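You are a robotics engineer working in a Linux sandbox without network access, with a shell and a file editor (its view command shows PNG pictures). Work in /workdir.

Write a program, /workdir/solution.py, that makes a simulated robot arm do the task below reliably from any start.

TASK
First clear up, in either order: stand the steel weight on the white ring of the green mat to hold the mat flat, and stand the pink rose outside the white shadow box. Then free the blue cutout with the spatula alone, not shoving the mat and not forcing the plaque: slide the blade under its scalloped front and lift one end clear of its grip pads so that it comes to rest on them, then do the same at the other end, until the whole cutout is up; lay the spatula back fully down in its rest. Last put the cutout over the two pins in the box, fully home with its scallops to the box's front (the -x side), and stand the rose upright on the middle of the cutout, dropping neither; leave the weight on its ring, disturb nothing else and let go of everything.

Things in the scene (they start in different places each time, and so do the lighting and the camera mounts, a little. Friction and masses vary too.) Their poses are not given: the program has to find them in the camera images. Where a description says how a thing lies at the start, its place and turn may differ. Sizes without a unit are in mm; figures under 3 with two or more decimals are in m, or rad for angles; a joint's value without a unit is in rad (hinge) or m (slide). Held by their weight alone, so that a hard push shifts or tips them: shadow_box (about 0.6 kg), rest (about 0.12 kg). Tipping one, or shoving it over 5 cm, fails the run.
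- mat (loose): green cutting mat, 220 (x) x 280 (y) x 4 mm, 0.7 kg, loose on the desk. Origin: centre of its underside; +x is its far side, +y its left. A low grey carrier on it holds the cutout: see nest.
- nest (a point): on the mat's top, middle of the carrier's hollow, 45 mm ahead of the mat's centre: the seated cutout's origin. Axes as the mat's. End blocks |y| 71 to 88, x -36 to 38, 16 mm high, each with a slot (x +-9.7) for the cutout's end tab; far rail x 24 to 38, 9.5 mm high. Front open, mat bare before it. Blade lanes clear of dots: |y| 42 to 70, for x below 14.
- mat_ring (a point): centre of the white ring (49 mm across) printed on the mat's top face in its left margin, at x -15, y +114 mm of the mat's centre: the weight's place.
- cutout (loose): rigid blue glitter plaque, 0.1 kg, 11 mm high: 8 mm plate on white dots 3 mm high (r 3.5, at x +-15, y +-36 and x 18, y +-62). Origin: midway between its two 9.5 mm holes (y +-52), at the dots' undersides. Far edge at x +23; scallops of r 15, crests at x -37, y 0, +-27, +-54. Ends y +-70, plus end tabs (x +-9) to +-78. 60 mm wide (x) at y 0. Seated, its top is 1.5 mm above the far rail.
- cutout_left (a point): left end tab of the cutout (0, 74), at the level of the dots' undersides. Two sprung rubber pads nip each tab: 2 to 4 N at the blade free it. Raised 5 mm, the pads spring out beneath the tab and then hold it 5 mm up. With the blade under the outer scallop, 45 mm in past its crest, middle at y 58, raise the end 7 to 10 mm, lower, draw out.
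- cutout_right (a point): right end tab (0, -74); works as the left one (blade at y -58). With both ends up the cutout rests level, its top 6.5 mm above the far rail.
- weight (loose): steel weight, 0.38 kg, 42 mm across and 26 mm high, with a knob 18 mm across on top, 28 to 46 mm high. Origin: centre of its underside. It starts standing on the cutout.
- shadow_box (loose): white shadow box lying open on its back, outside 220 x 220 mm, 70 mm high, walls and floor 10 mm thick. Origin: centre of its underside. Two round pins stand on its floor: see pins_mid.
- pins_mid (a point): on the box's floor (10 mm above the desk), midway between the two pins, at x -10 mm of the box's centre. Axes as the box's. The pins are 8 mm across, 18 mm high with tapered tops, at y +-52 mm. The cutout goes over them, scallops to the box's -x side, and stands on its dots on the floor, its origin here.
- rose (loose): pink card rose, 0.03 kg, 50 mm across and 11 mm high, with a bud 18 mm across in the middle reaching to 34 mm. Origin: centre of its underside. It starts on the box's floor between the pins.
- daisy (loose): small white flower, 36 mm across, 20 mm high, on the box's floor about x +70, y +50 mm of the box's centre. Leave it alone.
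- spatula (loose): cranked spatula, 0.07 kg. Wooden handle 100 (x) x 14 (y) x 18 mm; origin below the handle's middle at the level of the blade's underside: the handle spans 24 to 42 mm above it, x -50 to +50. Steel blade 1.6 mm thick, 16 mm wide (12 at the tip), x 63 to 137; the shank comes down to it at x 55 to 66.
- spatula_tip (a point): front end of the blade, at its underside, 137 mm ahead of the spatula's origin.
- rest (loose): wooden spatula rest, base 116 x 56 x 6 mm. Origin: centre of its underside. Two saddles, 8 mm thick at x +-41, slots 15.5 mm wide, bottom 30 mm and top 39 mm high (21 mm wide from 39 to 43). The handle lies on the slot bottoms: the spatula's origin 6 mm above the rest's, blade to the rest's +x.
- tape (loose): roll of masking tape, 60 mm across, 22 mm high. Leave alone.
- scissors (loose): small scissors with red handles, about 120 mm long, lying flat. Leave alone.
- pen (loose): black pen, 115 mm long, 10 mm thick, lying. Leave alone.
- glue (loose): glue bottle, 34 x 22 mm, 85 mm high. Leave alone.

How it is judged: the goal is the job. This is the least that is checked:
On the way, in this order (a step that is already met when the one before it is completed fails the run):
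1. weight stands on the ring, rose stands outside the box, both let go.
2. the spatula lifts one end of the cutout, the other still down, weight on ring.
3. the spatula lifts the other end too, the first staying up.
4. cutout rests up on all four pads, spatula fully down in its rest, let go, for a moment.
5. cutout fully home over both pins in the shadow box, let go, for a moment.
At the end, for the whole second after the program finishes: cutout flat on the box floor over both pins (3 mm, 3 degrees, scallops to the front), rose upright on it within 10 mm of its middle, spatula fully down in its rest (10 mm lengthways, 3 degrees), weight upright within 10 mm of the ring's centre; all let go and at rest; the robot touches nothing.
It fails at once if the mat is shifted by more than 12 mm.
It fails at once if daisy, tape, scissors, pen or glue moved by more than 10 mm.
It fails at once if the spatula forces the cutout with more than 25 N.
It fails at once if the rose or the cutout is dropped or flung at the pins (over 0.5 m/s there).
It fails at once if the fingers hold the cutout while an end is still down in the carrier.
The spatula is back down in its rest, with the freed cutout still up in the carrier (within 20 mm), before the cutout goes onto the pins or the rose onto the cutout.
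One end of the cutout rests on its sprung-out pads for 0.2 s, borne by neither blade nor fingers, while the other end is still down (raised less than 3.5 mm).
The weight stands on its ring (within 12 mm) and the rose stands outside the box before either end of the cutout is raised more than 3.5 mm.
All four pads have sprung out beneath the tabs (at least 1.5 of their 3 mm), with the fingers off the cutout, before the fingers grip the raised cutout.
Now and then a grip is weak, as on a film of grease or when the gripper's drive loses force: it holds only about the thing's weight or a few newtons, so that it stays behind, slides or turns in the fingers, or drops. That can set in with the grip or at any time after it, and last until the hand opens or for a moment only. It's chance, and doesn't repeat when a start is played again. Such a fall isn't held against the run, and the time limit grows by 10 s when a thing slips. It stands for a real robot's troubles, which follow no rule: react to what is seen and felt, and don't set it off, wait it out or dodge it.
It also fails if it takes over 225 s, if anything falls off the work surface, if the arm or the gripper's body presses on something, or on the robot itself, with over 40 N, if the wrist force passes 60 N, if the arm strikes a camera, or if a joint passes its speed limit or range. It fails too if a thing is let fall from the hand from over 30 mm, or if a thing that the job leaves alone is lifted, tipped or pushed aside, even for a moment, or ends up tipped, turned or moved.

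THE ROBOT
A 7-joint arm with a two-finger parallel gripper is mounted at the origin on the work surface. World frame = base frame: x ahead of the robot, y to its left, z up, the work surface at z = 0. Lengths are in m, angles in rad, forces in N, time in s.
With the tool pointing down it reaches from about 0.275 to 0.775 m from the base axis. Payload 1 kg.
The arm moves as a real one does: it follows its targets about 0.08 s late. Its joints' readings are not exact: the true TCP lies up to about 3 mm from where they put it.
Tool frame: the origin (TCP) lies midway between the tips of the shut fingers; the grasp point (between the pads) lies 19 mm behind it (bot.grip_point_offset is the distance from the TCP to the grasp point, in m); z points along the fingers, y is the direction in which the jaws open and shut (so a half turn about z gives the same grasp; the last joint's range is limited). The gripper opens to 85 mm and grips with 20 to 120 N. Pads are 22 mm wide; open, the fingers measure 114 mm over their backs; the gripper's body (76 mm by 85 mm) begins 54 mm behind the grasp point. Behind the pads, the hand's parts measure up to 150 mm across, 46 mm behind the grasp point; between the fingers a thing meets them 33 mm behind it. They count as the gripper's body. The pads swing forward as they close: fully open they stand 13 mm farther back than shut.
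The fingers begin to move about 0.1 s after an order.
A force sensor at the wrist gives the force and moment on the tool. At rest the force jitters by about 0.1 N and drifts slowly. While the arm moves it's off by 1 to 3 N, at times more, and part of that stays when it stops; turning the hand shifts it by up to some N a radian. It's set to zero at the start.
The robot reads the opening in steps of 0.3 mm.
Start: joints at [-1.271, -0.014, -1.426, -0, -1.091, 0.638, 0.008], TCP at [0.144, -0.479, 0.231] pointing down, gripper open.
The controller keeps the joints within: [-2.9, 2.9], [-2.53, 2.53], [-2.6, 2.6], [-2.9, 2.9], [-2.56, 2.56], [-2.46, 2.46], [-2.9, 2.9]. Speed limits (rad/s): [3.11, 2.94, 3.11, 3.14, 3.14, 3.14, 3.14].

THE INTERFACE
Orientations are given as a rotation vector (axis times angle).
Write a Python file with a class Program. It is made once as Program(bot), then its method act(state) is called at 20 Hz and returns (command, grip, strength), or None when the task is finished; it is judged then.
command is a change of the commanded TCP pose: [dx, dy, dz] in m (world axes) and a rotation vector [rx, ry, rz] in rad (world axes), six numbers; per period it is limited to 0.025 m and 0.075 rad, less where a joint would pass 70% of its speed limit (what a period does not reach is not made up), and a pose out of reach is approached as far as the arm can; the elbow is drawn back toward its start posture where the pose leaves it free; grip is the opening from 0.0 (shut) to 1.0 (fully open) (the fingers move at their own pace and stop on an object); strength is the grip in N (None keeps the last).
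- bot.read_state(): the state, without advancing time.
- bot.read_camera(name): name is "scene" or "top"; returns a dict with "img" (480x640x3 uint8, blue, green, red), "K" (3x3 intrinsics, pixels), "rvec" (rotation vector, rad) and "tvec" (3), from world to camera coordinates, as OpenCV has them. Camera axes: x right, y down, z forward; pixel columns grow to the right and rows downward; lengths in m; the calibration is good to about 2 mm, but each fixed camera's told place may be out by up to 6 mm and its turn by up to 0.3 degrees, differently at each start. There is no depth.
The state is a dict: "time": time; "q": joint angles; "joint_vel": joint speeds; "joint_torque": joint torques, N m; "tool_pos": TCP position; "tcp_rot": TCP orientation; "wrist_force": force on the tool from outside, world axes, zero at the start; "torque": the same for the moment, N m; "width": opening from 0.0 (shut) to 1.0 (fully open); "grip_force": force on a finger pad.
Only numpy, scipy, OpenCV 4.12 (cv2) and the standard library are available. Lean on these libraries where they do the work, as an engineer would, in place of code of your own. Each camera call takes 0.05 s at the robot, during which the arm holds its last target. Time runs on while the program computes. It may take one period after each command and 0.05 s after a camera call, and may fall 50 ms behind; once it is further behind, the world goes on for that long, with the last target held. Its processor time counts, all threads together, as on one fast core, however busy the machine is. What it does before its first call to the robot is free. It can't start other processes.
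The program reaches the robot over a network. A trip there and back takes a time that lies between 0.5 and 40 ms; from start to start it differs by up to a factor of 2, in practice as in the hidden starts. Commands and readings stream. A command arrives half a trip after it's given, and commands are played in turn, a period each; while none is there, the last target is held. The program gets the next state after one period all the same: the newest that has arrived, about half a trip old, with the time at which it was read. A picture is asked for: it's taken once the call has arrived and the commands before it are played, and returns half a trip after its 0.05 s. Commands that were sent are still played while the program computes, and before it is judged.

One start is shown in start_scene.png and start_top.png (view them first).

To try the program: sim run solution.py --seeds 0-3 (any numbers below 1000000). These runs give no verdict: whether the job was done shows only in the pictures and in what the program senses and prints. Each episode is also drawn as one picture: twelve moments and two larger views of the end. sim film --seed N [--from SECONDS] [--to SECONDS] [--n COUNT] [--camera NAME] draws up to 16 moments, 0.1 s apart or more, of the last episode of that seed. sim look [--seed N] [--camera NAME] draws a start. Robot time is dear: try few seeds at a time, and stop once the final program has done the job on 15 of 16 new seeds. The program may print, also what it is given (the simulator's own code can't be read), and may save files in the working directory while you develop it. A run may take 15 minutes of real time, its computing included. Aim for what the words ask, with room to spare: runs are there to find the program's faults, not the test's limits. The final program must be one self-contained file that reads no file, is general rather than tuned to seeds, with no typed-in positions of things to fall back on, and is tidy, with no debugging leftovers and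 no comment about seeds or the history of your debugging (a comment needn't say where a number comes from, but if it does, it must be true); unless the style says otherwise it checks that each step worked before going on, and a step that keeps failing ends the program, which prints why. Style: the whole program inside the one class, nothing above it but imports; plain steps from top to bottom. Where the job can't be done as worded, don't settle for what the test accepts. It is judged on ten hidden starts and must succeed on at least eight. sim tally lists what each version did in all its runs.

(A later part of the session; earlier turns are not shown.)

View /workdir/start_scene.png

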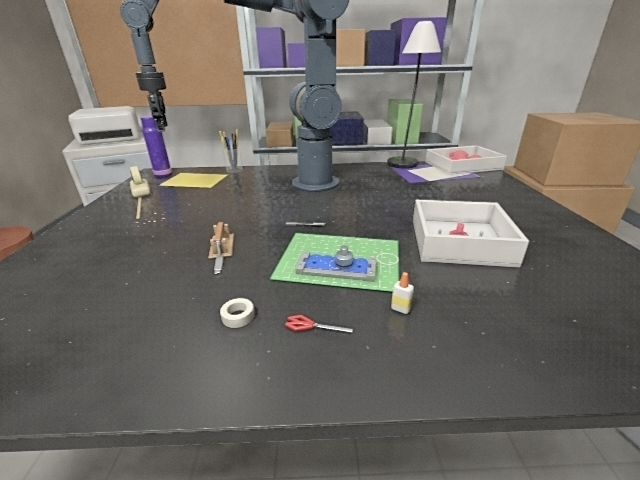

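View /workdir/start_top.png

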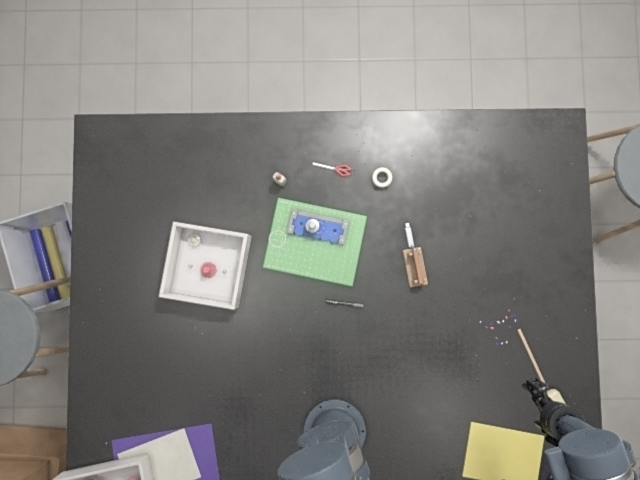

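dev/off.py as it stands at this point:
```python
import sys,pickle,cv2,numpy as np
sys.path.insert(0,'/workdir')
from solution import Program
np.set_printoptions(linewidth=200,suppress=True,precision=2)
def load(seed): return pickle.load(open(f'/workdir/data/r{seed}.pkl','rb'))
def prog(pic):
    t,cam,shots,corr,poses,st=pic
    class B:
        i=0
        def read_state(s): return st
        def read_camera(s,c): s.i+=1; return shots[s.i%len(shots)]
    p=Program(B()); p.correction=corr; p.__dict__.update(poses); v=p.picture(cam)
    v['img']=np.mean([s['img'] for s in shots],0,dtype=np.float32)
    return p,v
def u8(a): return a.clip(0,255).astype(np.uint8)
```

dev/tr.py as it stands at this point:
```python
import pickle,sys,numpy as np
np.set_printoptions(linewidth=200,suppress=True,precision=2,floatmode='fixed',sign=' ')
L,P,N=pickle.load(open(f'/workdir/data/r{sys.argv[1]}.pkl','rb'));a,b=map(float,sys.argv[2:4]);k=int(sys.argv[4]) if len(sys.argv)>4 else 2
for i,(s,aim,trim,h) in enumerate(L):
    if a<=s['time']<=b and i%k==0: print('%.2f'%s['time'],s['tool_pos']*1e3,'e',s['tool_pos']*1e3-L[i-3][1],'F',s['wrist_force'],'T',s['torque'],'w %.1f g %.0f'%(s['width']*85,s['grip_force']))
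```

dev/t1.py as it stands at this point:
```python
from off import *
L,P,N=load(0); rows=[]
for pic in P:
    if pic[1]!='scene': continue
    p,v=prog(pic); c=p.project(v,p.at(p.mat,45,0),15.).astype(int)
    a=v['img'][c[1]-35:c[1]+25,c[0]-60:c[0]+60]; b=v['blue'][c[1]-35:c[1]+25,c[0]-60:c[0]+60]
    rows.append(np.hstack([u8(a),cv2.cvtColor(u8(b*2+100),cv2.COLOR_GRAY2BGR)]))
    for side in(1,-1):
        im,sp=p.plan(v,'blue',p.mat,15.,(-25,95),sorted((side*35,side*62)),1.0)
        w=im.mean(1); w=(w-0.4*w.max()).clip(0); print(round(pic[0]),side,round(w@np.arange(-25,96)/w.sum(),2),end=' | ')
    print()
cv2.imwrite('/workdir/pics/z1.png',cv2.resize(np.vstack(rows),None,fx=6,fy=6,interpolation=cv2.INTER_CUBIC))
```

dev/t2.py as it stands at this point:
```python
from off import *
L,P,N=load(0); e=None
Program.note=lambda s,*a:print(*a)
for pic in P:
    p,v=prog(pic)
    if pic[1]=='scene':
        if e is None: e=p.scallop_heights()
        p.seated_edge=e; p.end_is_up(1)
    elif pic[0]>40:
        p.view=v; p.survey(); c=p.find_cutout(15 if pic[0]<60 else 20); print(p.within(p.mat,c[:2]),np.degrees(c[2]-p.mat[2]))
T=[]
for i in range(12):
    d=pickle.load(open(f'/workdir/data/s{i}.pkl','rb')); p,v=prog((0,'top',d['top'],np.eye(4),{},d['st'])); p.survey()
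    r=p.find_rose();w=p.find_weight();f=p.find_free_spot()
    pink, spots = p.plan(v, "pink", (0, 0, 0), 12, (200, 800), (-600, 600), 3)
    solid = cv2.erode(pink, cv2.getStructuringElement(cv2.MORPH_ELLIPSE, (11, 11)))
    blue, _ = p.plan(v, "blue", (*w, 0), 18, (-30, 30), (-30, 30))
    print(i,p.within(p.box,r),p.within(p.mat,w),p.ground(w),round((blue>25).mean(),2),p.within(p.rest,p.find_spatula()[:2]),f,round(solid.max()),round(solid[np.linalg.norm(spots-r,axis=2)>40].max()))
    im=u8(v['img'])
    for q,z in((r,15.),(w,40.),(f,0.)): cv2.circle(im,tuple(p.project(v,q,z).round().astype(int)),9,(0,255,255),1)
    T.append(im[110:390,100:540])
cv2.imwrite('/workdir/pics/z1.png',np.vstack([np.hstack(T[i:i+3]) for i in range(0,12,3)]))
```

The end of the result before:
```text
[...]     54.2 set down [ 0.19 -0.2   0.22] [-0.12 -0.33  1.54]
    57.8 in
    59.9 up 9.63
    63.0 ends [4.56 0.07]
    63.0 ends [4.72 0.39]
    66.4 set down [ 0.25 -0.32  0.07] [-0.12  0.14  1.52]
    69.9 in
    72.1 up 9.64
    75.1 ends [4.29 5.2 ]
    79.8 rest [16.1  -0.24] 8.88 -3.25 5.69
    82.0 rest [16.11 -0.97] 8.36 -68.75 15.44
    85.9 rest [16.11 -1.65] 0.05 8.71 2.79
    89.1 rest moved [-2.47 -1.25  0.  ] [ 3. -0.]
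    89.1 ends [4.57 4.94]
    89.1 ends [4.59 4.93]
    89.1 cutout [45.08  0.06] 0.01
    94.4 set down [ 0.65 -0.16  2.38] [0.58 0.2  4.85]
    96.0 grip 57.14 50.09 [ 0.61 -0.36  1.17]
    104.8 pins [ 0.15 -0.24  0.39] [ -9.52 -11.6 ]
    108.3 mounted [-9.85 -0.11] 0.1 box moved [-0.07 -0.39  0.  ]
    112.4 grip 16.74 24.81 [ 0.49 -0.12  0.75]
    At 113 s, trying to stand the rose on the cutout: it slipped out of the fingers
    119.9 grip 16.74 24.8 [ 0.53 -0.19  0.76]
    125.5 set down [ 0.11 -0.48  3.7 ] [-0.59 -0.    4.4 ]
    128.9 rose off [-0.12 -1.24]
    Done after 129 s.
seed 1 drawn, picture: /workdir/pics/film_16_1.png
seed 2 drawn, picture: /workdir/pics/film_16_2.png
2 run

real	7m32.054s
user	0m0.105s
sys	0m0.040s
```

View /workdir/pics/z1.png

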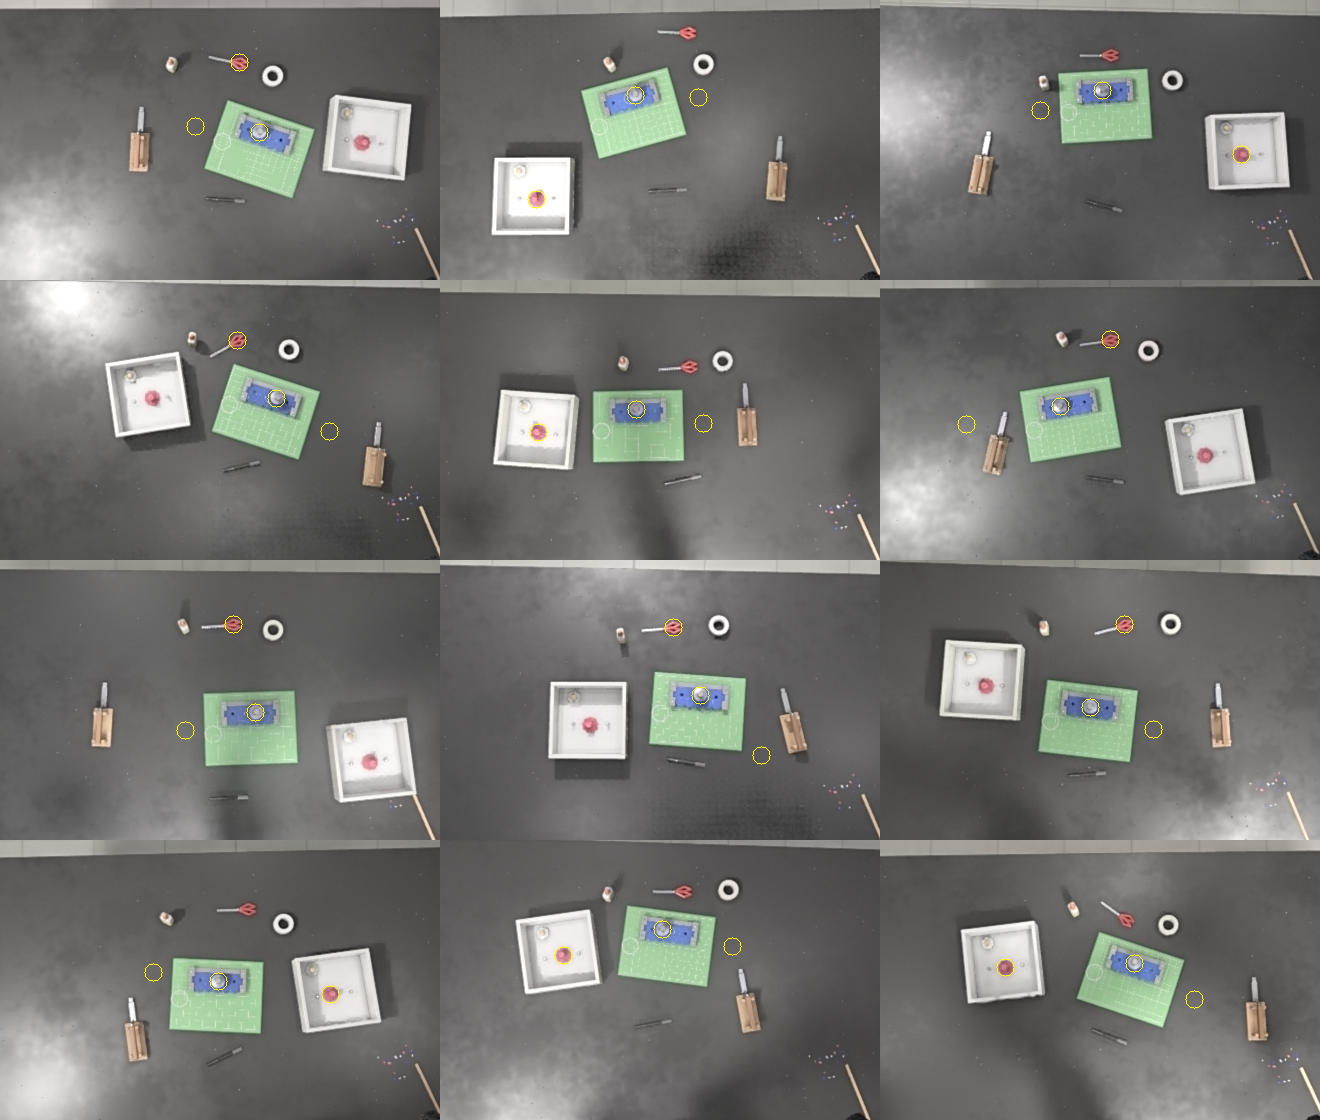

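```bash
cd /workdir; ls -la data/r*; cat > dev/t3.py <<'E'
from off import *
u=pickle._Unpickler(open('/workdir/data/r1.pkl','rb'))
try: u.load()
except Exception as e: print(repr(e))
P=[x for x in u.memo.values() if isinstance(x,tuple) and len(x)==6 and isinstance(x[1],str) and x[1] in('top','scene')]
L=[x for x in u.memo.values() if isinstance(x,list) and len(x)>1000][0]
pickle.dump((L,P,[]),open('/workdir/data/r1.pkl','wb')); print([(round(p[0]),p[1]) for p in P])
E
python3 dev/t3.py; cat > dev/t1.py <<'E'
from off import *
cols=[]
for seed,idx in((1,(0,2,3)),(2,(0,2,4))):
  L,P,N=load(seed); rows=[]; S=[p for p in P if p[1]=='scene']
  for i in idx:
    p,v=prog(S[i]); c=p.project(v,p.at(p.mat,45,0),15.).astype(int)
    rows.append(u8(v['img'][c[1]-35:c[1]+25,c[0]-60:c[0]+60]))
    h=p.scallop_heights()
    if i==0:h0=h
    else: print((h-h0)[::6].round(1))
  cols.append(np.vstack(rows))
cv2.imwrite('/workdir/pics/z1.png',cv2.resize(np.hstack(cols),None,fx=6,fy=6,interpolation=cv2.INTER_CUBIC))
for i in range(12):
    d=pickle.load(open(f'/workdir/data/s{i}.pkl','rb')); p,v=prog((0,'top',d['top'],np.eye(4),{},d['st'])); p.survey()
    pink, spots = p.plan(v, "pink", (0, 0, 0), 12, (200, 800), (-600, 600), 3); im,_=p.plan(v, "img", (0, 0, 0), 12, (200, 800), (-600, 600), 3)
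    near=np.linalg.norm(spots-p.box[:2],axis=2)<70; b=cv2.GaussianBlur(pink,(0,0),4); imb=cv2.GaussianBlur(im,(0,0),2).reshape(-1,3)
    mag=im[...,2]-im[...,1]+2*np.minimum(im[...,0]-im[...,1],15)
    solid = cv2.erode(mag, cv2.getStructuringElement(cv2.MORPH_ELLIPSE, (13, 13)))
    print(imb[(b*near).argmax()].round(),imb[(b*~near).argmax()].round(),round(solid[near].max()),round(solid[~near].max()))
E
python3 dev/t1.py; python3 dev/tr.py 1 57 65 3;echo; python3 dev/tr.py 1 90 93 4; echo;  python3 dev/tr.py 2 112 113.3 1; echo; python3 dev/tr.py 2 100 105 3
```

View /workdir/pics/z1.png

View /workdir/pics/film_16_2.png

```text
-rw-r--r-- 1 agent agent 28905750 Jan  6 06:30 data/r0.pkl
-rw-r--r-- 1 agent agent 67108864 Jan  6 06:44 data/r1.pkl
-rw-r--r-- 1 agent agent 42970584 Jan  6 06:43 data/r2.pkl
EOFError()
[(0, 'top'), (16, 'top'), (34, 'top'), (46, 'top'), (46, 'scene'), (52, 'scene'), (66, 'scene'), (75, 'top'), (75, 'scene'), (76, 'top'), (82, 'scene'), (96, 'scene'), (105, 'top'), (105, 'scene'), (106, 'top'), (112, 'scene'), (125, 'scene'), (137, 'top'), (137, 'scene'), (138, 'top'), (143, 'scene'), (157, 'scene'), (166, 'top')]
[ 0.5  0.7  0.9  0.9  0.8  1.   1.6 -0.9  1.3  1.5  2.   5.8  1.8  1.7  2.2  3.1  2.4  1.8  2.1  2.9  3.8]
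[0.2 0.5 1.  0.6 0.7 0.8 1.8 0.5 1.  1.2 1.8 5.9 1.6 1.5 1.9 3.1 2.4 1.5 1.8 2.6 3.8]
[  0.7   0.7   0.6   1.1   1.2   1.8  -4.2   2.4   2.4 -12.7   2.    2.4   6.5   2.2   3.2   3.9   4.3   3.7   3.9   3.9   4. ]
[  4.6   5.1   5.3   5.2   4.7   4.7   2.8   5.4   5.  -11.   -1.8 -17.3   5.1  -1.9   4.6   4.5   5.    4.4   4.3   1.9   4.8]
[140. 127. 212.] [105. 106. 199.] 76 62
[152. 139. 224.] [105. 129. 161.] 81 2
[127. 113. 194.] [115. 141. 174.] 71 11
[147. 135. 216.] [ 83.  83. 168.] 69 49
[158. 144. 233.] [101. 102. 187.] 85 53
[135. 123. 200.] [ 93.  93. 180.] 66 63
[162. 150. 229.] [105. 106. 189.] 70 56
[147. 132. 221.] [112. 111. 203.] 76 55
[143. 131. 213.] [ 98.  99. 192.] 75 55
[135. 123. 207.] [ 79.  80. 157.] 68 54
[151. 140. 216.] [127. 153. 188.] 60 9
[122. 112. 185.] [ 92.  93. 176.] 66 44
57.12 [ 495.41  131.87   21.66] e [ 0.26 -0.34 -0.18] F [ 0.97  7.48  0.84] T [ 0.08 -0.14  0.12] w 12.2 g 98
57.27 [ 495.41  131.86   21.66] e [ 0.26 -0.35 -0.18] F [ 0.99  7.47  1.01] T [ 0.07 -0.14  0.12] w 12.2 g 98
57.42 [ 495.41  131.86   21.66] e [ 0.26 -0.34 -1.82] F [ 1.01  7.34  1.02] T [ 0.07 -0.13  0.12] w 12.2 g 98
57.57 [ 494.84  131.91   21.87] e [-1.23 -0.53 -1.82] F [ 1.46  7.62  0.25] T [ 0.07 -0.22  0.12] w 12.2 g 98
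57.72 [ 498.36  132.94   24.20] e [-2.13 -0.62  0.81] F [ 1.28  7.70 -0.11] T [ 0.03  0.01  0.13] w 12.2 g 98
57.87 [ 506.67  135.22   24.05] e [-0.26  0.03  1.12] F [ 1.34  7.33 -0.76] T [ 0.05 -0.02  0.12] w 12.2 g 98
58.02 [ 512.82  136.59   22.92] e [-0.13 -0.13  0.42] F [ 0.93  7.74 -0.79] T [ 0.04 -0.03  0.12] w 12.2 g 98
58.17 [ 516.22  137.31   22.60] e [-0.02 -0.25  0.33] F [ 1.41  7.26 -0.72] T [ 0.05 -0.04  0.12] w 12.2 g 98
58.32 [ 516.45  137.35   22.66] e [-0.22 -0.31  0.40] F [ 1.13  7.54 -0.79] T [ 0.05 -0.02  0.13] w 12.2 g 98
58.47 [ 517.55  137.65   23.00] e [-0.18 -0.28  0.74] F [ 0.67  7.06 -0.54] T [ 0.04 -0.02  0.12] w 12.2 g 98
58.62 [ 519.76  138.25   23.04] e [ 0.12 -0.17  0.79] F [ 1.39  7.10 -0.65] T [ 0.05 -0.03  0.12] w 12.2 g 98
58.77 [ 522.45  138.99   22.88] e [ 0.09 -0.12  0.62] F [ 1.54  7.41 -0.76] T [ 0.04 -0.03  0.12] w 12.2 g 98
58.92 [ 525.97  139.68   22.86] e [ 0.19 -0.30  0.60] F [ 1.19  7.42 -0.88] T [ 0.04 -0.02  0.12] w 12.2 g 98
59.07 [ 530.04  140.71   22.87] e [ 0.23 -0.29  0.61] F [ 0.73  6.88 -1.06] T [ 0.04 -0.03  0.12] w 12.2 g 98
59.22 [ 534.53  141.91   22.86] e [ 0.22 -0.23  0.60] F [ 1.08  7.36 -0.70] T [ 0.04 -0.02  0.12] w 12.2 g 98
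59.37 [ 539.35  143.16   22.86] e [ 0.23 -0.21  0.60] F [ 0.76  7.22 -0.00] T [ 0.04 -0.03  0.12] w 12.2 g 98
59.52 [ 544.33  144.42   22.85] e [ 0.23 -0.21  0.59] F [ 1.42  7.28 -0.53] T [ 0.03 -0.02  0.12] w 12.2 g 98
59.67 [ 549.31  145.69   22.86] e [ 0.23 -0.20  0.60] F [ 1.31  7.95 -0.48] T [ 0.05 -0.02  0.12] w 12.2 g 98
59.82 [ 554.12  146.91   22.87] e [ 0.22 -0.20  0.61] F [ 1.24  7.59 -1.10] T [ 0.04 -0.03  0.12] w 12.2 g 98
59.97 [ 558.60  148.05   22.86] e [ 0.21 -0.21  0.60] F [ 1.38  7.05 -1.11] T [ 0.05 -0.03  0.11] w 12.2 g 98
60.12 [ 562.59  149.06   22.85] e [ 0.18 -0.22  0.59] F [ 1.09  7.67 -0.92] T [ 0.05 -0.01  0.12] w 12.2 g 98
60.27 [ 566.01  149.93   22.86] e [ 0.17 -0.22  0.60] F [ 0.83  7.20 -0.57] T [ 0.04 -0.03  0.12] w 12.2 g 98
60.42 [ 568.70  150.61   22.86] e [ 0.14 -0.22  0.60] F [ 0.83  7.22 -1.02] T [ 0.05 -0.03  0.14] w 12.2 g 98
60.57 [ 570.58  151.10   22.86] e [ 0.10 -0.22  0.60] F [ 0.96  7.08 -1.07] T [ 0.04 -0.02  0.12] w 12.2 g 98
60.72 [ 571.60  151.35   22.86] e [ 0.07 -0.24  0.60] F [ 1.30  7.22 -0.62] T [ 0.04 -0.03  0.11] w 12.2 g 98
60.87 [ 571.80  151.41   22.87] e [ 0.07 -0.23  0.60] F [ 1.08  7.22 -0.88] T [ 0.04 -0.02  0.12] w 12.2 g 98
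61.02 [ 571.81  151.41   22.88] e [ 0.09 -0.23  0.36] F [ 1.07  7.53 -0.79] T [ 0.03 -0.02  0.13] w 12.2 g 98
61.17 [ 572.19  151.51   23.23] e [ 0.47 -0.13  0.20] F [ 1.07  7.47 -0.81] T [ 0.04 -0.02  0.13] w 12.2 g 98
61.32 [ 572.35  151.55   23.62] e [ 0.63 -0.08 -0.16] F [ 1.29  7.44 -1.82] T [ 0.03  0.01  0.13] w 12.2 g 97
61.47 [ 571.65  151.36   23.81] e [-0.07 -0.28 -0.93] F [ 1.34  7.11 -1.78] T [ 0.03  0.02  0.11] w 12.2 g 97
61.62 [ 571.05  151.20   24.15] e [-0.67 -0.44 -1.66] F [ 1.57  7.15 -2.06] T [ 0.01  0.01  0.10] w 12.2 g 97
61.77 [ 570.83  151.14   25.36] e [-0.90 -0.49 -1.59] F [ 1.88  7.19 -3.22] T [-0.01  0.12  0.12] w 12.2 g 97
61.92 [ 571.01  151.19   27.66] e [-0.71 -0.45 -0.42] F [ 1.15  8.08 -3.25] T [ 0.02  0.27  0.14] w 12.2 g 97
62.07 [ 571.65  151.36   29.53] e [-0.08 -0.28  0.41] F [ 0.90  7.07 -1.37] T [ 0.01  0.07  0.12] w 12.2 g 98
62.22 [ 572.18  151.51   30.98] e [ 0.46 -0.13  0.97] F [ 1.30  7.33 -1.61] T [ 0.03  0.07  0.12] w 12.2 g 98
62.37 [ 571.92  151.42   31.44] e [ 0.19 -0.21  0.76] F [ 1.54  7.43 -1.79] T [ 0.00  0.07  0.11] w 12.2 g 98
62.52 [ 571.81  151.40   31.75] e [ 0.09 -0.24  0.64] F [ 1.67  7.04 -1.68] T [ 0.01  0.06  0.12] w 12.2 g 98
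62.67 [ 571.80  151.40   31.89] e [ 0.07 -0.24  0.63] F [ 1.52  7.22 -1.59] T [ 0.01  0.07  0.10] w 12.2 g 98
62.82 [ 571.75  151.38   31.90] e [ 0.03 -0.26  0.64] F [ 1.44  7.01 -1.70] T [ 0.01  0.06  0.10] w 12.2 g 98
62.97 [ 571.73  151.38   31.92] e [ 0.01 -0.26  0.66] F [ 1.61  7.17 -1.70] T [ 0.01  0.07  0.12] w 12.2 g 98
63.12 [ 571.73  151.38   31.92] e [ 0.01 -0.25  1.13] F [ 1.57  7.16 -1.66] T [ 0.00  0.06  0.12] w 12.2 g 98
63.27 [ 571.73  151.37   31.92] e [ 0.01 -0.27  2.41] F [ 1.59  7.08 -1.78] T [-0.00  0.05  0.11] w 12.2 g 98
63.42 [ 572.22  151.52   31.91] e [ 0.50 -0.11  4.15] F [ 1.07  7.40 -1.70] T [ 0.04  0.07  0.13] w 12.2 g 98
63.57 [ 573.51  151.88   30.92] e [ 1.79  0.24  4.91] F [ 1.10  7.14 -1.52] T [ 0.03  0.08  0.13] w 12.2 g 98
63.72 [ 573.31  151.80   27.88] e [ 1.59  0.17  3.15] F [ 1.69  7.35 -0.63] T [ 0.04 -0.02  0.12] w 12.2 g 98
63.87 [ 572.24  151.52   25.70] e [ 0.52 -0.12  1.44] F [ 1.57  7.56 -0.71] T [ 0.04 -0.02  0.13] w 12.2 g 98
64.02 [ 572.05  151.47   25.32] e [ 0.33 -0.17  1.06] F [ 1.49  7.79 -0.60] T [ 0.04 -0.02  0.13] w 12.2 g 98
64.17 [ 571.32  151.28   24.17] e [ 0.33 -0.17 -0.10] F [ 0.89  7.70 -0.17] T [ 0.05 -0.04  0.13] w 12.2 g 98
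64.32 [ 568.14  150.40   21.26] e [ 0.94 -0.09 -3.03] F [ 2.46  7.61  3.00] T [ 0.19 -0.62  0.12] w 12.2 g 98
64.47 [ 559.90  148.18   22.90] e [-0.61 -0.61 -1.43] F [ 1.22  7.11 -0.82] T [ 0.04 -0.01  0.12] w 12.2 g 98
64.62 [ 550.80  145.70   24.06] e [-0.68 -0.80 -0.33] F [ 1.67  7.53 -0.33] T [ 0.05 -0.02  0.12] w 12.2 g 98
64.77 [ 540.53  142.91   24.84] e [-0.37 -0.90  0.38] F [ 1.53  7.18 -0.54] T [ 0.04 -0.03  0.12] w 12.2 g 98
64.92 [ 529.40  139.89   25.12] e [-0.29 -1.08  0.58] F [ 1.80  7.20 -0.22] T [ 0.05 -0.02  0.12] w 12.2 g 98

90.00 [ 569.22  150.19   22.86] e [ 0.12 -0.21  0.60] F [ 1.68  7.70 -0.87] T [ 0.05 -0.03  0.12] w 12.2 g 98
90.20 [ 571.54  150.78   22.87] e [ 0.08 -0.22  0.60] F [ 1.04  7.34 -0.82] T [ 0.05 -0.01  0.12] w 12.2 g 98
90.40 [ 572.31  150.98   22.86] e [ 0.05 -0.22  0.60] F [ 1.02  7.11 -0.86] T [ 0.04 -0.02  0.11] w 12.2 g 98
90.60 [ 572.33  150.98   22.88] e [ 0.07 -0.22  0.36] F [ 1.06  7.05 -0.73] T [ 0.04 -0.02  0.12] w 12.2 g 98
90.80 [ 572.90  151.12   23.42] e [ 0.64 -0.08  0.15] F [ 1.39  7.46 -0.57] T [ 0.04 -0.03  0.12] w 12.2 g 98
91.00 [ 572.65  151.08   23.85] e [ 0.39 -0.13 -0.55] F [ 1.36  7.63 -0.83] T [ 0.04 -0.01  0.12] w 12.2 g 98
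91.20 [ 571.62  150.79   24.19] e [-0.64 -0.41 -1.62] F [ 1.31  7.47 -0.57] T [ 0.05 -0.03  0.12] w 12.2 g 98
91.40 [ 571.75  150.82   26.45] e [-0.51 -0.38 -0.89] F [ 1.41  7.48 -0.64] T [ 0.04 -0.02  0.12] w 12.2 g 98
91.60 [ 572.11  150.93   29.09] e [-0.15 -0.28  0.30] F [ 1.55  7.35 -1.56] T [ 0.03  0.05  0.12] w 12.2 g 97
91.80 [ 572.19  150.94   30.49] e [-0.07 -0.27  0.47] F [ 1.39  7.11 -1.24] T [ 0.01  0.04  0.11] w 12.2 g 97
92.00 [ 572.28  150.96   31.46] e [ 0.02 -0.24  0.60] F [ 1.64  7.42 -1.55] T [ 0.01  0.04  0.11] w 12.2 g 97
92.20 [ 572.30  150.97   31.86] e [ 0.04 -0.23  0.61] F [ 1.51  7.35 -1.61] T [-0.00  0.04  0.12] w 12.2 g 97
92.40 [ 572.24  150.95   31.88] e [-0.02 -0.25  0.61] F [ 1.40  7.33 -1.63] T [-0.00  0.03  0.11] w 12.2 g 97
92.60 [ 572.23  150.96   31.91] e [-0.03 -0.24  0.70] F [ 1.56  7.46 -1.65] T [-0.00  0.05  0.11] w 12.2 g 97
92.80 [ 572.24  150.95   31.91] e [-0.02 -0.25  1.90] F [ 1.65  7.22 -1.76] T [-0.00  0.04  0.12] w 12.2 g 97
93.00 [ 572.75  151.09   31.89] e [ 0.49 -0.11  4.12] F [ 1.36  7.56 -1.84] T [ 0.03  0.10  0.12] w 12.2 g 97

112.04 [ 656.55  215.62   16.68] e [ 0.17 -0.23  0.68] F [-0.30 -0.75 -0.05] T [ 0.01 -0.00  0.01] w 40.1 g 0
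112.09 [ 656.61  215.64   16.68] e [ 0.23 -0.21  0.68] F [-0.19 -0.64 -0.12] T [ 0.00 -0.00 -0.00] w 40.1 g 0
112.14 [ 656.65  215.65   16.68] e [ 0.27 -0.20  0.68] F [-0.25 -0.49 -0.19] T [ 0.02 -0.00  0.01] w 37.5 g 0
112.19 [ 656.71  215.66   16.69] e [ 0.34 -0.18  0.69] F [-0.20 -0.63 -0.08] T [-0.00 -0.01  0.01] w 30.6 g 0
112.24 [ 656.74  215.68   16.69] e [ 0.36 -0.17  0.69] F [-0.44 -0.56 -0.30] T [ 0.01 -0.00  0.01] w 23.1 g 0
112.29 [ 656.83  215.71   16.78] e [ 0.45 -0.14  0.78] F [-0.43 -0.92  0.37] T [-0.01  0.00  0.00] w 16.7 g 24
112.34 [ 656.86  215.72   16.75] e [ 0.48 -0.13  0.75] F [-0.62 -0.94  4.91] T [-0.05  0.07  0.01] w 16.7 g 25
112.39 [ 656.86  215.72   16.75] e [ 0.48 -0.13  0.75] F [-0.65 -0.66  4.77] T [-0.05  0.08  0.02] w 16.7 g 25
112.44 [ 656.86  215.72   16.75] e [ 0.49 -0.12  0.75] F [-0.75 -0.56  4.82] T [-0.04  0.07  0.02] w 16.7 g 25
112.49 [ 656.86  215.72   16.68] e [ 0.48 -0.13  0.68] F [-0.15 -0.23 -0.26] T [ 0.01  0.00  0.00] w 16.7 g 25
112.54 [ 656.90  215.74   16.59] e [ 0.53 -0.11  0.59] F [ 0.17 -0.49  1.90] T [ 0.02 -0.03  0.02] w 16.7 g 25
112.59 [ 656.40  215.57   16.50] e [ 0.02 -0.28 -0.41] F [ 0.25 -0.37  0.36] T [ 0.02 -0.05  0.00] w 17.5 g 4
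112.64 [ 655.34  215.21   16.26] e [-1.04 -0.63 -3.35] F [-0.25  0.23 -0.18] T [ 0.01 -0.06  0.00] w 17.8 g 1
112.69 [ 653.41  214.57   17.06] e [-2.96 -1.28 -6.94] F [ 0.07 -0.71 -1.44] T [ 0.00 -0.03  0.01] w 17.8 g 1
112.74 [ 651.75  214.01   21.07] e [-4.63 -1.84 -8.85] F [-0.30 -1.58 -0.98] T [-0.01  0.01  0.02] w 17.8 g 1
112.79 [ 651.78  214.01   28.61] e [-4.59 -1.84 -8.50] F [-0.27 -1.64 -1.27] T [ 0.01  0.02  0.01] w 17.8 g 0
112.84 [ 653.02  214.44   38.89] e [-3.36 -1.41 -6.43] F [-0.56 -0.15 -0.13] T [-0.01 -0.01  0.00] w 17.3 g 0
112.89 [ 654.64  214.97   50.60] e [-1.74 -0.88 -3.63] F [-0.32 -0.81  0.07] T [ 0.01 -0.02  0.01] w 9.8 g 0
112.94 [ 656.03  215.43   62.56] e [-0.35 -0.42 -0.94] F [ 1.42  0.40 -0.21] T [ 0.00 -0.00  0.00] w 1.9 g 0
112.99 [ 657.83  216.03   72.94] e [ 1.46  0.18  0.17] F [ 0.37 -0.89  1.13] T [ 0.00  0.00  0.01] w 0.0 g 0
113.04 [ 659.98  216.76   78.44] e [ 3.60  0.91  5.68] F [ 0.42 -0.62  2.03] T [ 0.01 -0.04  0.01] w 2.4 g 0
113.09 [ 660.14  216.81   79.06] e [ 3.76  0.96  6.29] F [ 0.13 -0.15  0.19] T [ 0.02 -0.02  0.00] w 9.6 g 0
113.14 [ 659.60  216.63   79.04] e [ 3.22  0.78  6.27] F [-0.47 -0.21  0.76] T [ 0.00  0.01 -0.00] w 17.0 g 0
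113.19 [ 659.51  216.60   79.04] e [ 3.13  0.76  6.27] F [-0.26 -0.52  0.37] T [-0.00 -0.00  0.00] w 21.5 g 0
113.24 [ 659.40  216.56   78.90] e [ 3.03  0.71  6.13] F [-0.30 -0.39  0.24] T [ 0.00 -0.01  0.02] w 21.8 g 0
113.29 [ 659.06  216.45   78.49] e [ 2.69  0.60  5.73] F [-0.27 -0.19 -0.25] T [ 0.00 -0.01  0.00] w 21.8 g 0

100.05 [ 513.56 -419.98   99.91] e [-0.16 -0.55  1.16] F [-0.51 -0.61 -0.45] T [ 0.00  0.00  0.00] w 56.9 g 53
100.20 [ 515.94 -421.89   92.62] e [ 2.22 -2.46  5.12] F [-0.55 -1.18  0.11] T [-0.02 -0.03  0.01] w 56.9 g 53
100.35 [ 513.96 -420.29   68.63] e [ 0.24 -0.86  1.38] F [-0.67 -1.45 -1.39] T [ 0.01  0.01  0.01] w 56.9 g 53
100.50 [ 512.32 -418.94   47.58] e [-1.39  0.48 -1.64] F [-0.50 -0.19 -1.97] T [ 0.00  0.01  0.01] w 56.9 g 53
100.65 [ 513.21 -419.66   39.30] e [-0.50 -0.24 -0.34] F [-0.09 -0.37 -0.78] T [ 0.00 -0.01  0.00] w 56.9 g 53
100.80 [ 513.87 -420.20   35.79] e [ 0.15 -0.77  1.05] F [-0.30 -0.58 -0.25] T [ 0.00  0.00  0.00] w 56.9 g 53
100.95 [ 513.78 -420.12   33.24] e [ 0.06 -0.70  1.01] F [-0.39 -0.25 -0.95] T [ 0.01 -0.01  0.01] w 56.9 g 53
101.10 [ 513.68 -420.05   31.77] e [-0.03 -0.63  0.83] F [-0.76 -0.44 -1.04] T [ 0.00 -0.01  0.01] w 56.9 g 53
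101.25 [ 513.69 -420.05   30.97] e [-0.03 -0.63  0.80] F [-0.41 -0.21 -0.58] T [ 0.00 -0.00  0.01] w 56.9 g 53
101.40 [ 513.65 -420.03   30.15] e [-0.06 -0.60  0.73] F [-0.00 -0.52 -0.99] T [ 0.00 -0.00  0.00] w 56.9 g 53
101.55 [ 513.62 -420.00   29.32] e [-0.10 -0.57  0.65] F [-0.23 -0.51 -1.11] T [ 0.00  0.01  0.01] w 56.9 g 53
101.70 [ 513.60 -419.98   28.53] e [-0.11 -0.55  0.61] F [-0.13 -0.36 -0.51] T [ 0.00  0.00  0.01] w 56.9 g 53
101.85 [ 513.60 -419.98   27.78] e [-0.12 -0.56  0.61] F [-0.29 -0.68 -0.74] T [ 0.02  0.02  0.00] w 56.9 g 53
102.00 [ 513.72 -419.76   27.03] e [ 0.01 -0.34  0.61] F [-0.21 -0.07 -0.56] T [ 0.09 -0.02  0.00] w 56.9 g 53
102.15 [ 513.71 -419.61   26.33] e [-0.00 -0.19  0.65] F [ 0.03  0.74  0.06] T [ 0.28 -0.08  0.03] w 56.9 g 53
102.30 [ 513.71 -419.55   25.44] e [-0.01 -0.13  0.52] F [-0.13  1.14 -0.26] T [ 0.31 -0.09  0.02] w 56.9 g 53
102.45 [ 513.74 -419.59   24.70] e [ 0.03 -0.17  0.53] F [ 0.16  1.18 -0.43] T [ 0.32 -0.08  0.00] w 56.9 g 53
102.60 [ 513.79 -419.62   23.99] e [ 0.08 -0.19  0.57] F [ 0.32  0.95  0.02] T [ 0.32 -0.08  0.01] w 56.9 g 53
102.75 [ 513.80 -419.63   23.23] e [ 0.09 -0.20  0.56] F [ 0.13  1.22 -0.00] T [ 0.32 -0.06  0.00] w 56.9 g 53
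102.90 [ 513.81 -419.64   22.49] e [ 0.10 -0.22  0.57] F [-0.17  0.94 -0.36] T [ 0.33 -0.06 -0.00] w 56.9 g 53
103.05 [ 513.81 -419.64   21.74] e [ 0.09 -0.21  0.57] F [-0.29  1.17 -0.65] T [ 0.33 -0.06 -0.01] w 56.9 g 53
103.20 [ 513.82 -419.64   21.00] e [ 0.11 -0.22  0.58] F [-0.20  1.32 -0.33] T [ 0.31 -0.07 -0.01] w 56.9 g 53
103.35 [ 513.84 -419.64   20.25] e [ 0.13 -0.22  0.58] F [ 0.23  1.11 -0.55] T [ 0.33 -0.05 -0.00] w 56.9 g 53
103.50 [ 513.83 -419.66   19.50] e [ 0.11 -0.23  0.58] F [-0.12  1.24 -0.45] T [ 0.32 -0.06 -0.01] w 56.9 g 53
103.65 [ 513.84 -419.66   18.76] e [ 0.12 -0.24  0.58] F [-0.09  1.35 -0.30] T [ 0.32 -0.06 -0.00] w 56.9 g 53
103.80 [ 513.84 -419.67   18.01] e [ 0.13 -0.24  0.59] F [ 0.04  1.47 -0.50] T [ 0.32 -0.05  0.01] w 56.9 g 53
103.95 [ 513.85 -419.66   17.26] e [ 0.14 -0.24  0.59] F [ 0.27  1.27 -0.29] T [ 0.33 -0.07 -0.00] w 56.9 g 53
104.10 [ 513.85 -419.66   16.51] e [ 0.13 -0.24  0.59] F [ 0.37  1.06 -0.15] T [ 0.31 -0.06  0.00] w 56.9 g 53
104.25 [ 513.85 -419.66   15.76] e [ 0.13 -0.24  0.59] F [ 0.18  1.23 -0.07] T [ 0.31 -0.05 -0.00] w 56.9 g 53
104.40 [ 513.85 -419.67   15.01] e [ 0.13 -0.24  0.59] F [ 0.18  1.47 -0.30] T [ 0.31 -0.06 -0.00] w 56.9 g 53
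104.55 [ 513.86 -419.67   14.30] e [ 0.14 -0.24  0.63] F [-0.02  2.02  2.62] T [ 0.39  0.01 -0.01] w 56.9 g 54
104.70 [ 513.87 -419.67   14.23] e [ 0.15 -0.25  1.31] F [-0.57  2.54  5.21] T [ 0.48  0.13  0.01] w 56.9 g 54
104.85 [ 513.86 -419.66   14.23] e [ 0.15 -0.24 -0.02] F [-0.59  2.46  5.00] T [ 0.49  0.14  0.00] w 56.9 g 54
105.00 [ 513.81 -419.65   14.10] e [ 0.09 -0.23 -0.15] F [-0.57  0.90 -0.97] T [ 0.10  0.05 -0.00] w 59.3 g 0
```

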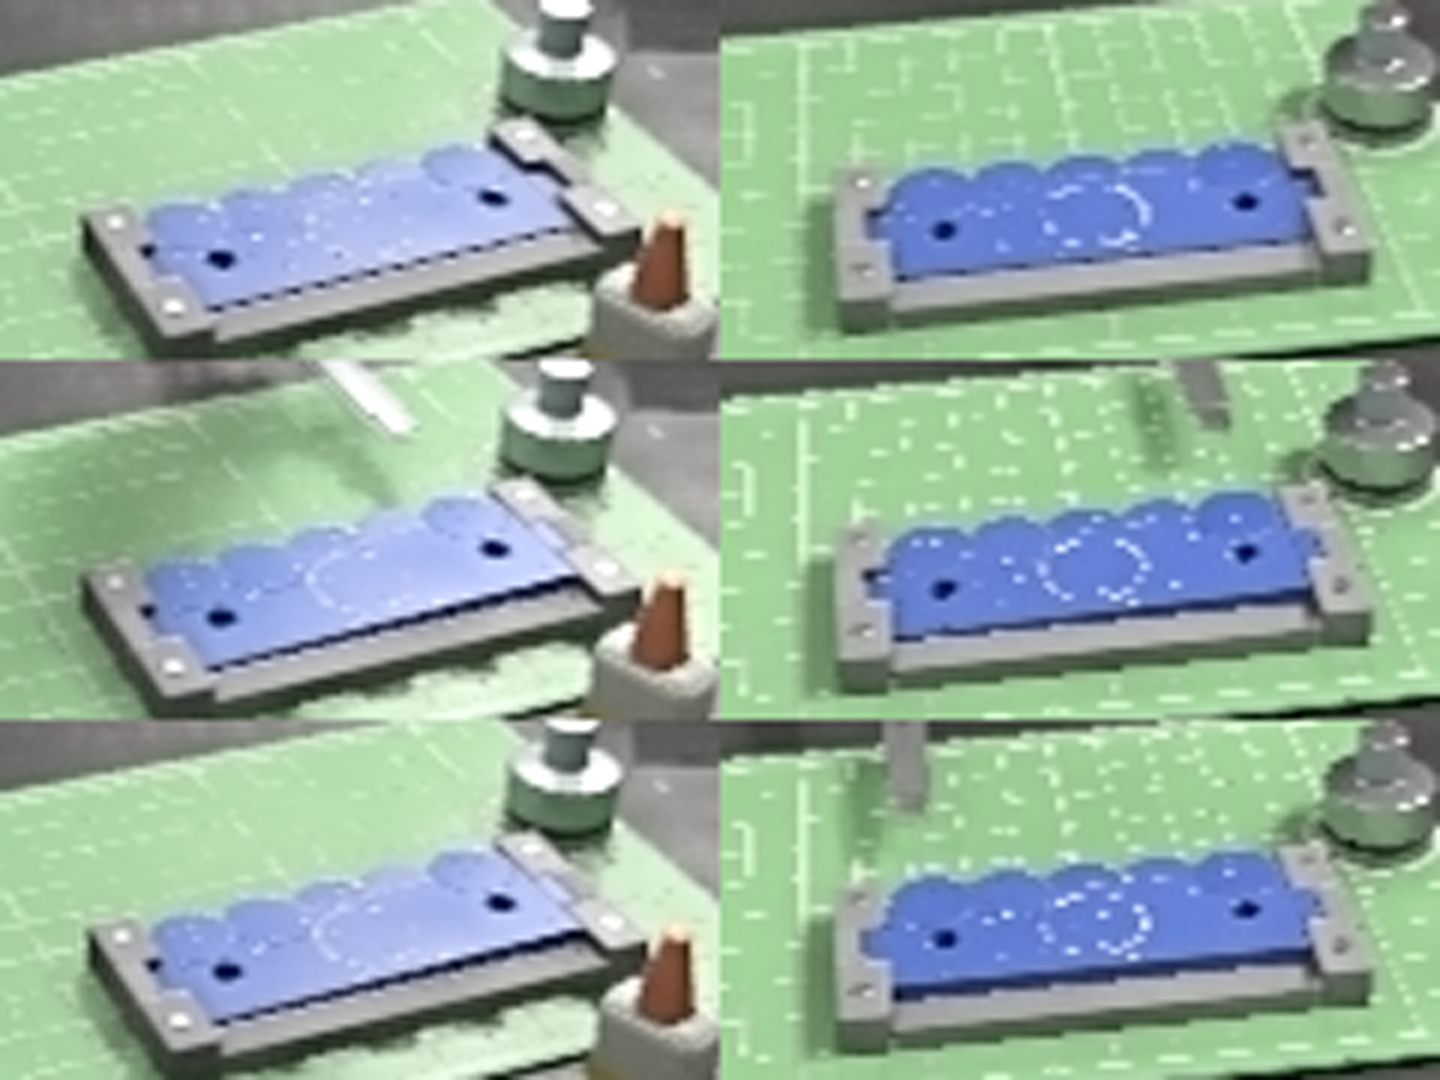

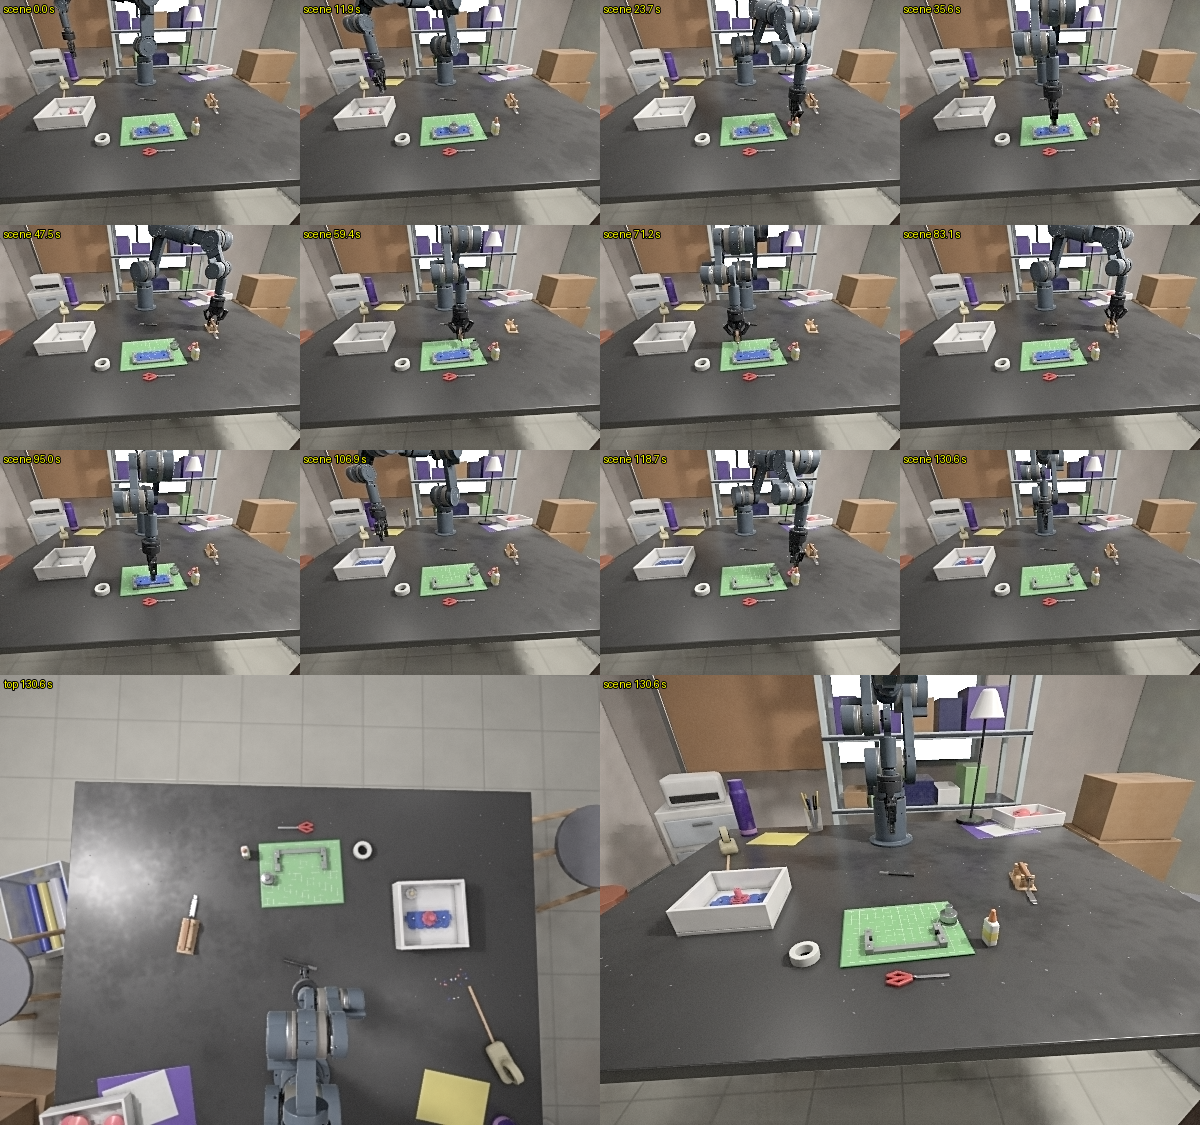

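```bash
cd /workdir; cat > dev/t4.py <<'E'
from off import *
from scipy.spatial.transform import Rotation as R
for seed in(0,1,2):
    L,P,N=load(seed); rest=P[2][4]['rest']; A={0:[],1:[]}
    for s,aim,_,h in L:
        r=R.from_rotvec(s['tcp_rot']); yaw=r.as_euler('xyz')[2]
        if abs(yaw-rest[2])<.03 and np.linalg.norm(s['tool_pos'][:2]*1e3-rest[:2])<30 and s['tool_pos'][2]>.033:
            q=R.from_euler('z',-yaw); A[int(h is not None)].append(np.r_[q.apply(s['wrist_force']),1e3*q.apply(s['torque'])])
    print(len(A[0]),len(A[1]),np.mean(A[1],0)-np.mean(A[0],0))
E
python3 dev/t4.py; python3 dev/tr.py 2 47.8 49.5 2
```

```text
40 80 [-0.06  0.04 -0.69  1.53 -2.56  2.78]
167 283 [-0.06  0.04 -0.74  3.04  1.67  1.09]
38 116 [ 0.13  0.07 -0.69 -2.56  1.7   0.71]
47.88 [ 458.84  387.76   22.86] e [ 0.19  0.09  0.86] F [  0.06   1.72  13.09] T [-0.05 -0.02  0.00] w 12.2 g 98
47.98 [ 458.85  387.76   22.87] e [ 0.19  0.09  0.87] F [  0.12   1.84  12.63] T [-0.04  0.00  0.00] w 12.2 g 98
48.08 [ 458.85  387.76   22.86] e [ 0.19  0.09  0.86] F [-0.10  1.69 12.71] T [-0.05 -0.00  0.00] w 12.2 g 98
48.17 [ 458.85  387.76   22.86] e [ 0.20  0.09  0.47] F [-0.16  1.73 12.67] T [-0.04 -0.01 -0.00] w 12.2 g 98
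48.27 [ 458.84  387.76   22.85] e [ 0.18  0.09 -0.72] F [-0.17  1.76 12.74] T [-0.04 -0.00 -0.00] w 12.2 g 98
48.38 [ 458.85  387.76   22.86] e [ 0.20  0.09 -2.63] F [-0.06  1.71 12.70] T [-0.05  0.01 -0.01] w 12.2 g 98
48.48 [ 458.59  387.55   22.93] e [-0.06 -0.12 -5.18] F [ 0.97  2.65  2.78] T [ 0.09 -0.17 -0.01] w 12.2 g 97
48.58 [ 456.16  385.47   23.96] e [-2.49 -2.20 -7.37] F [ 0.01  1.80 -1.37] T [ 0.00  0.02  0.00] w 12.2 g 97
48.67 [ 456.36  385.62   29.51] e [-2.29 -2.05 -5.57] F [-0.74  2.79 -1.78] T [-0.02 -0.01 -0.00] w 12.2 g 97
48.77 [ 457.89  386.94   37.08] e [-0.76 -0.73 -2.17] F [-0.36  2.45 -1.20] T [-0.01 -0.02 -0.02] w 12.2 g 97
48.88 [ 458.61  387.55   43.55] e [-0.04 -0.12 -0.16] F [-0.18  1.79 -0.92] T [-0.00 -0.01 -0.01] w 12.2 g 97
48.98 [ 458.63  387.58   48.75] e [-0.02 -0.09  0.42] F [-0.35  2.19 -1.12] T [-0.01 -0.01 -0.02] w 12.2 g 97
49.08 [ 458.56  387.50   53.53] e [-0.10 -0.17  0.53] F [-0.63  1.95 -1.25] T [-0.00 -0.00 -0.01] w 12.2 g 97
49.17 [ 458.58  387.52   58.20] e [-0.08 -0.15  0.65] F [-0.23  2.26 -0.51] T [-0.01 -0.01 -0.01] w 12.2 g 97
49.27 [ 458.62  387.56   62.66] e [-0.03 -0.11  0.78] F [-0.09  2.09 -0.59] T [-0.00 -0.00 -0.01] w 12.2 g 97
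49.38 [ 458.64  387.59   66.69] e [-0.01 -0.08  0.84] F [-0.00  1.82 -0.80] T [-0.01 -0.01 -0.01] w 12.2 g 97
49.48 [ 458.64  387.58   70.18] e [-0.02 -0.09  0.83] F [-0.42  1.56 -1.55] T [-0.02 -0.00 -0.01] w 12.2 g 97
```

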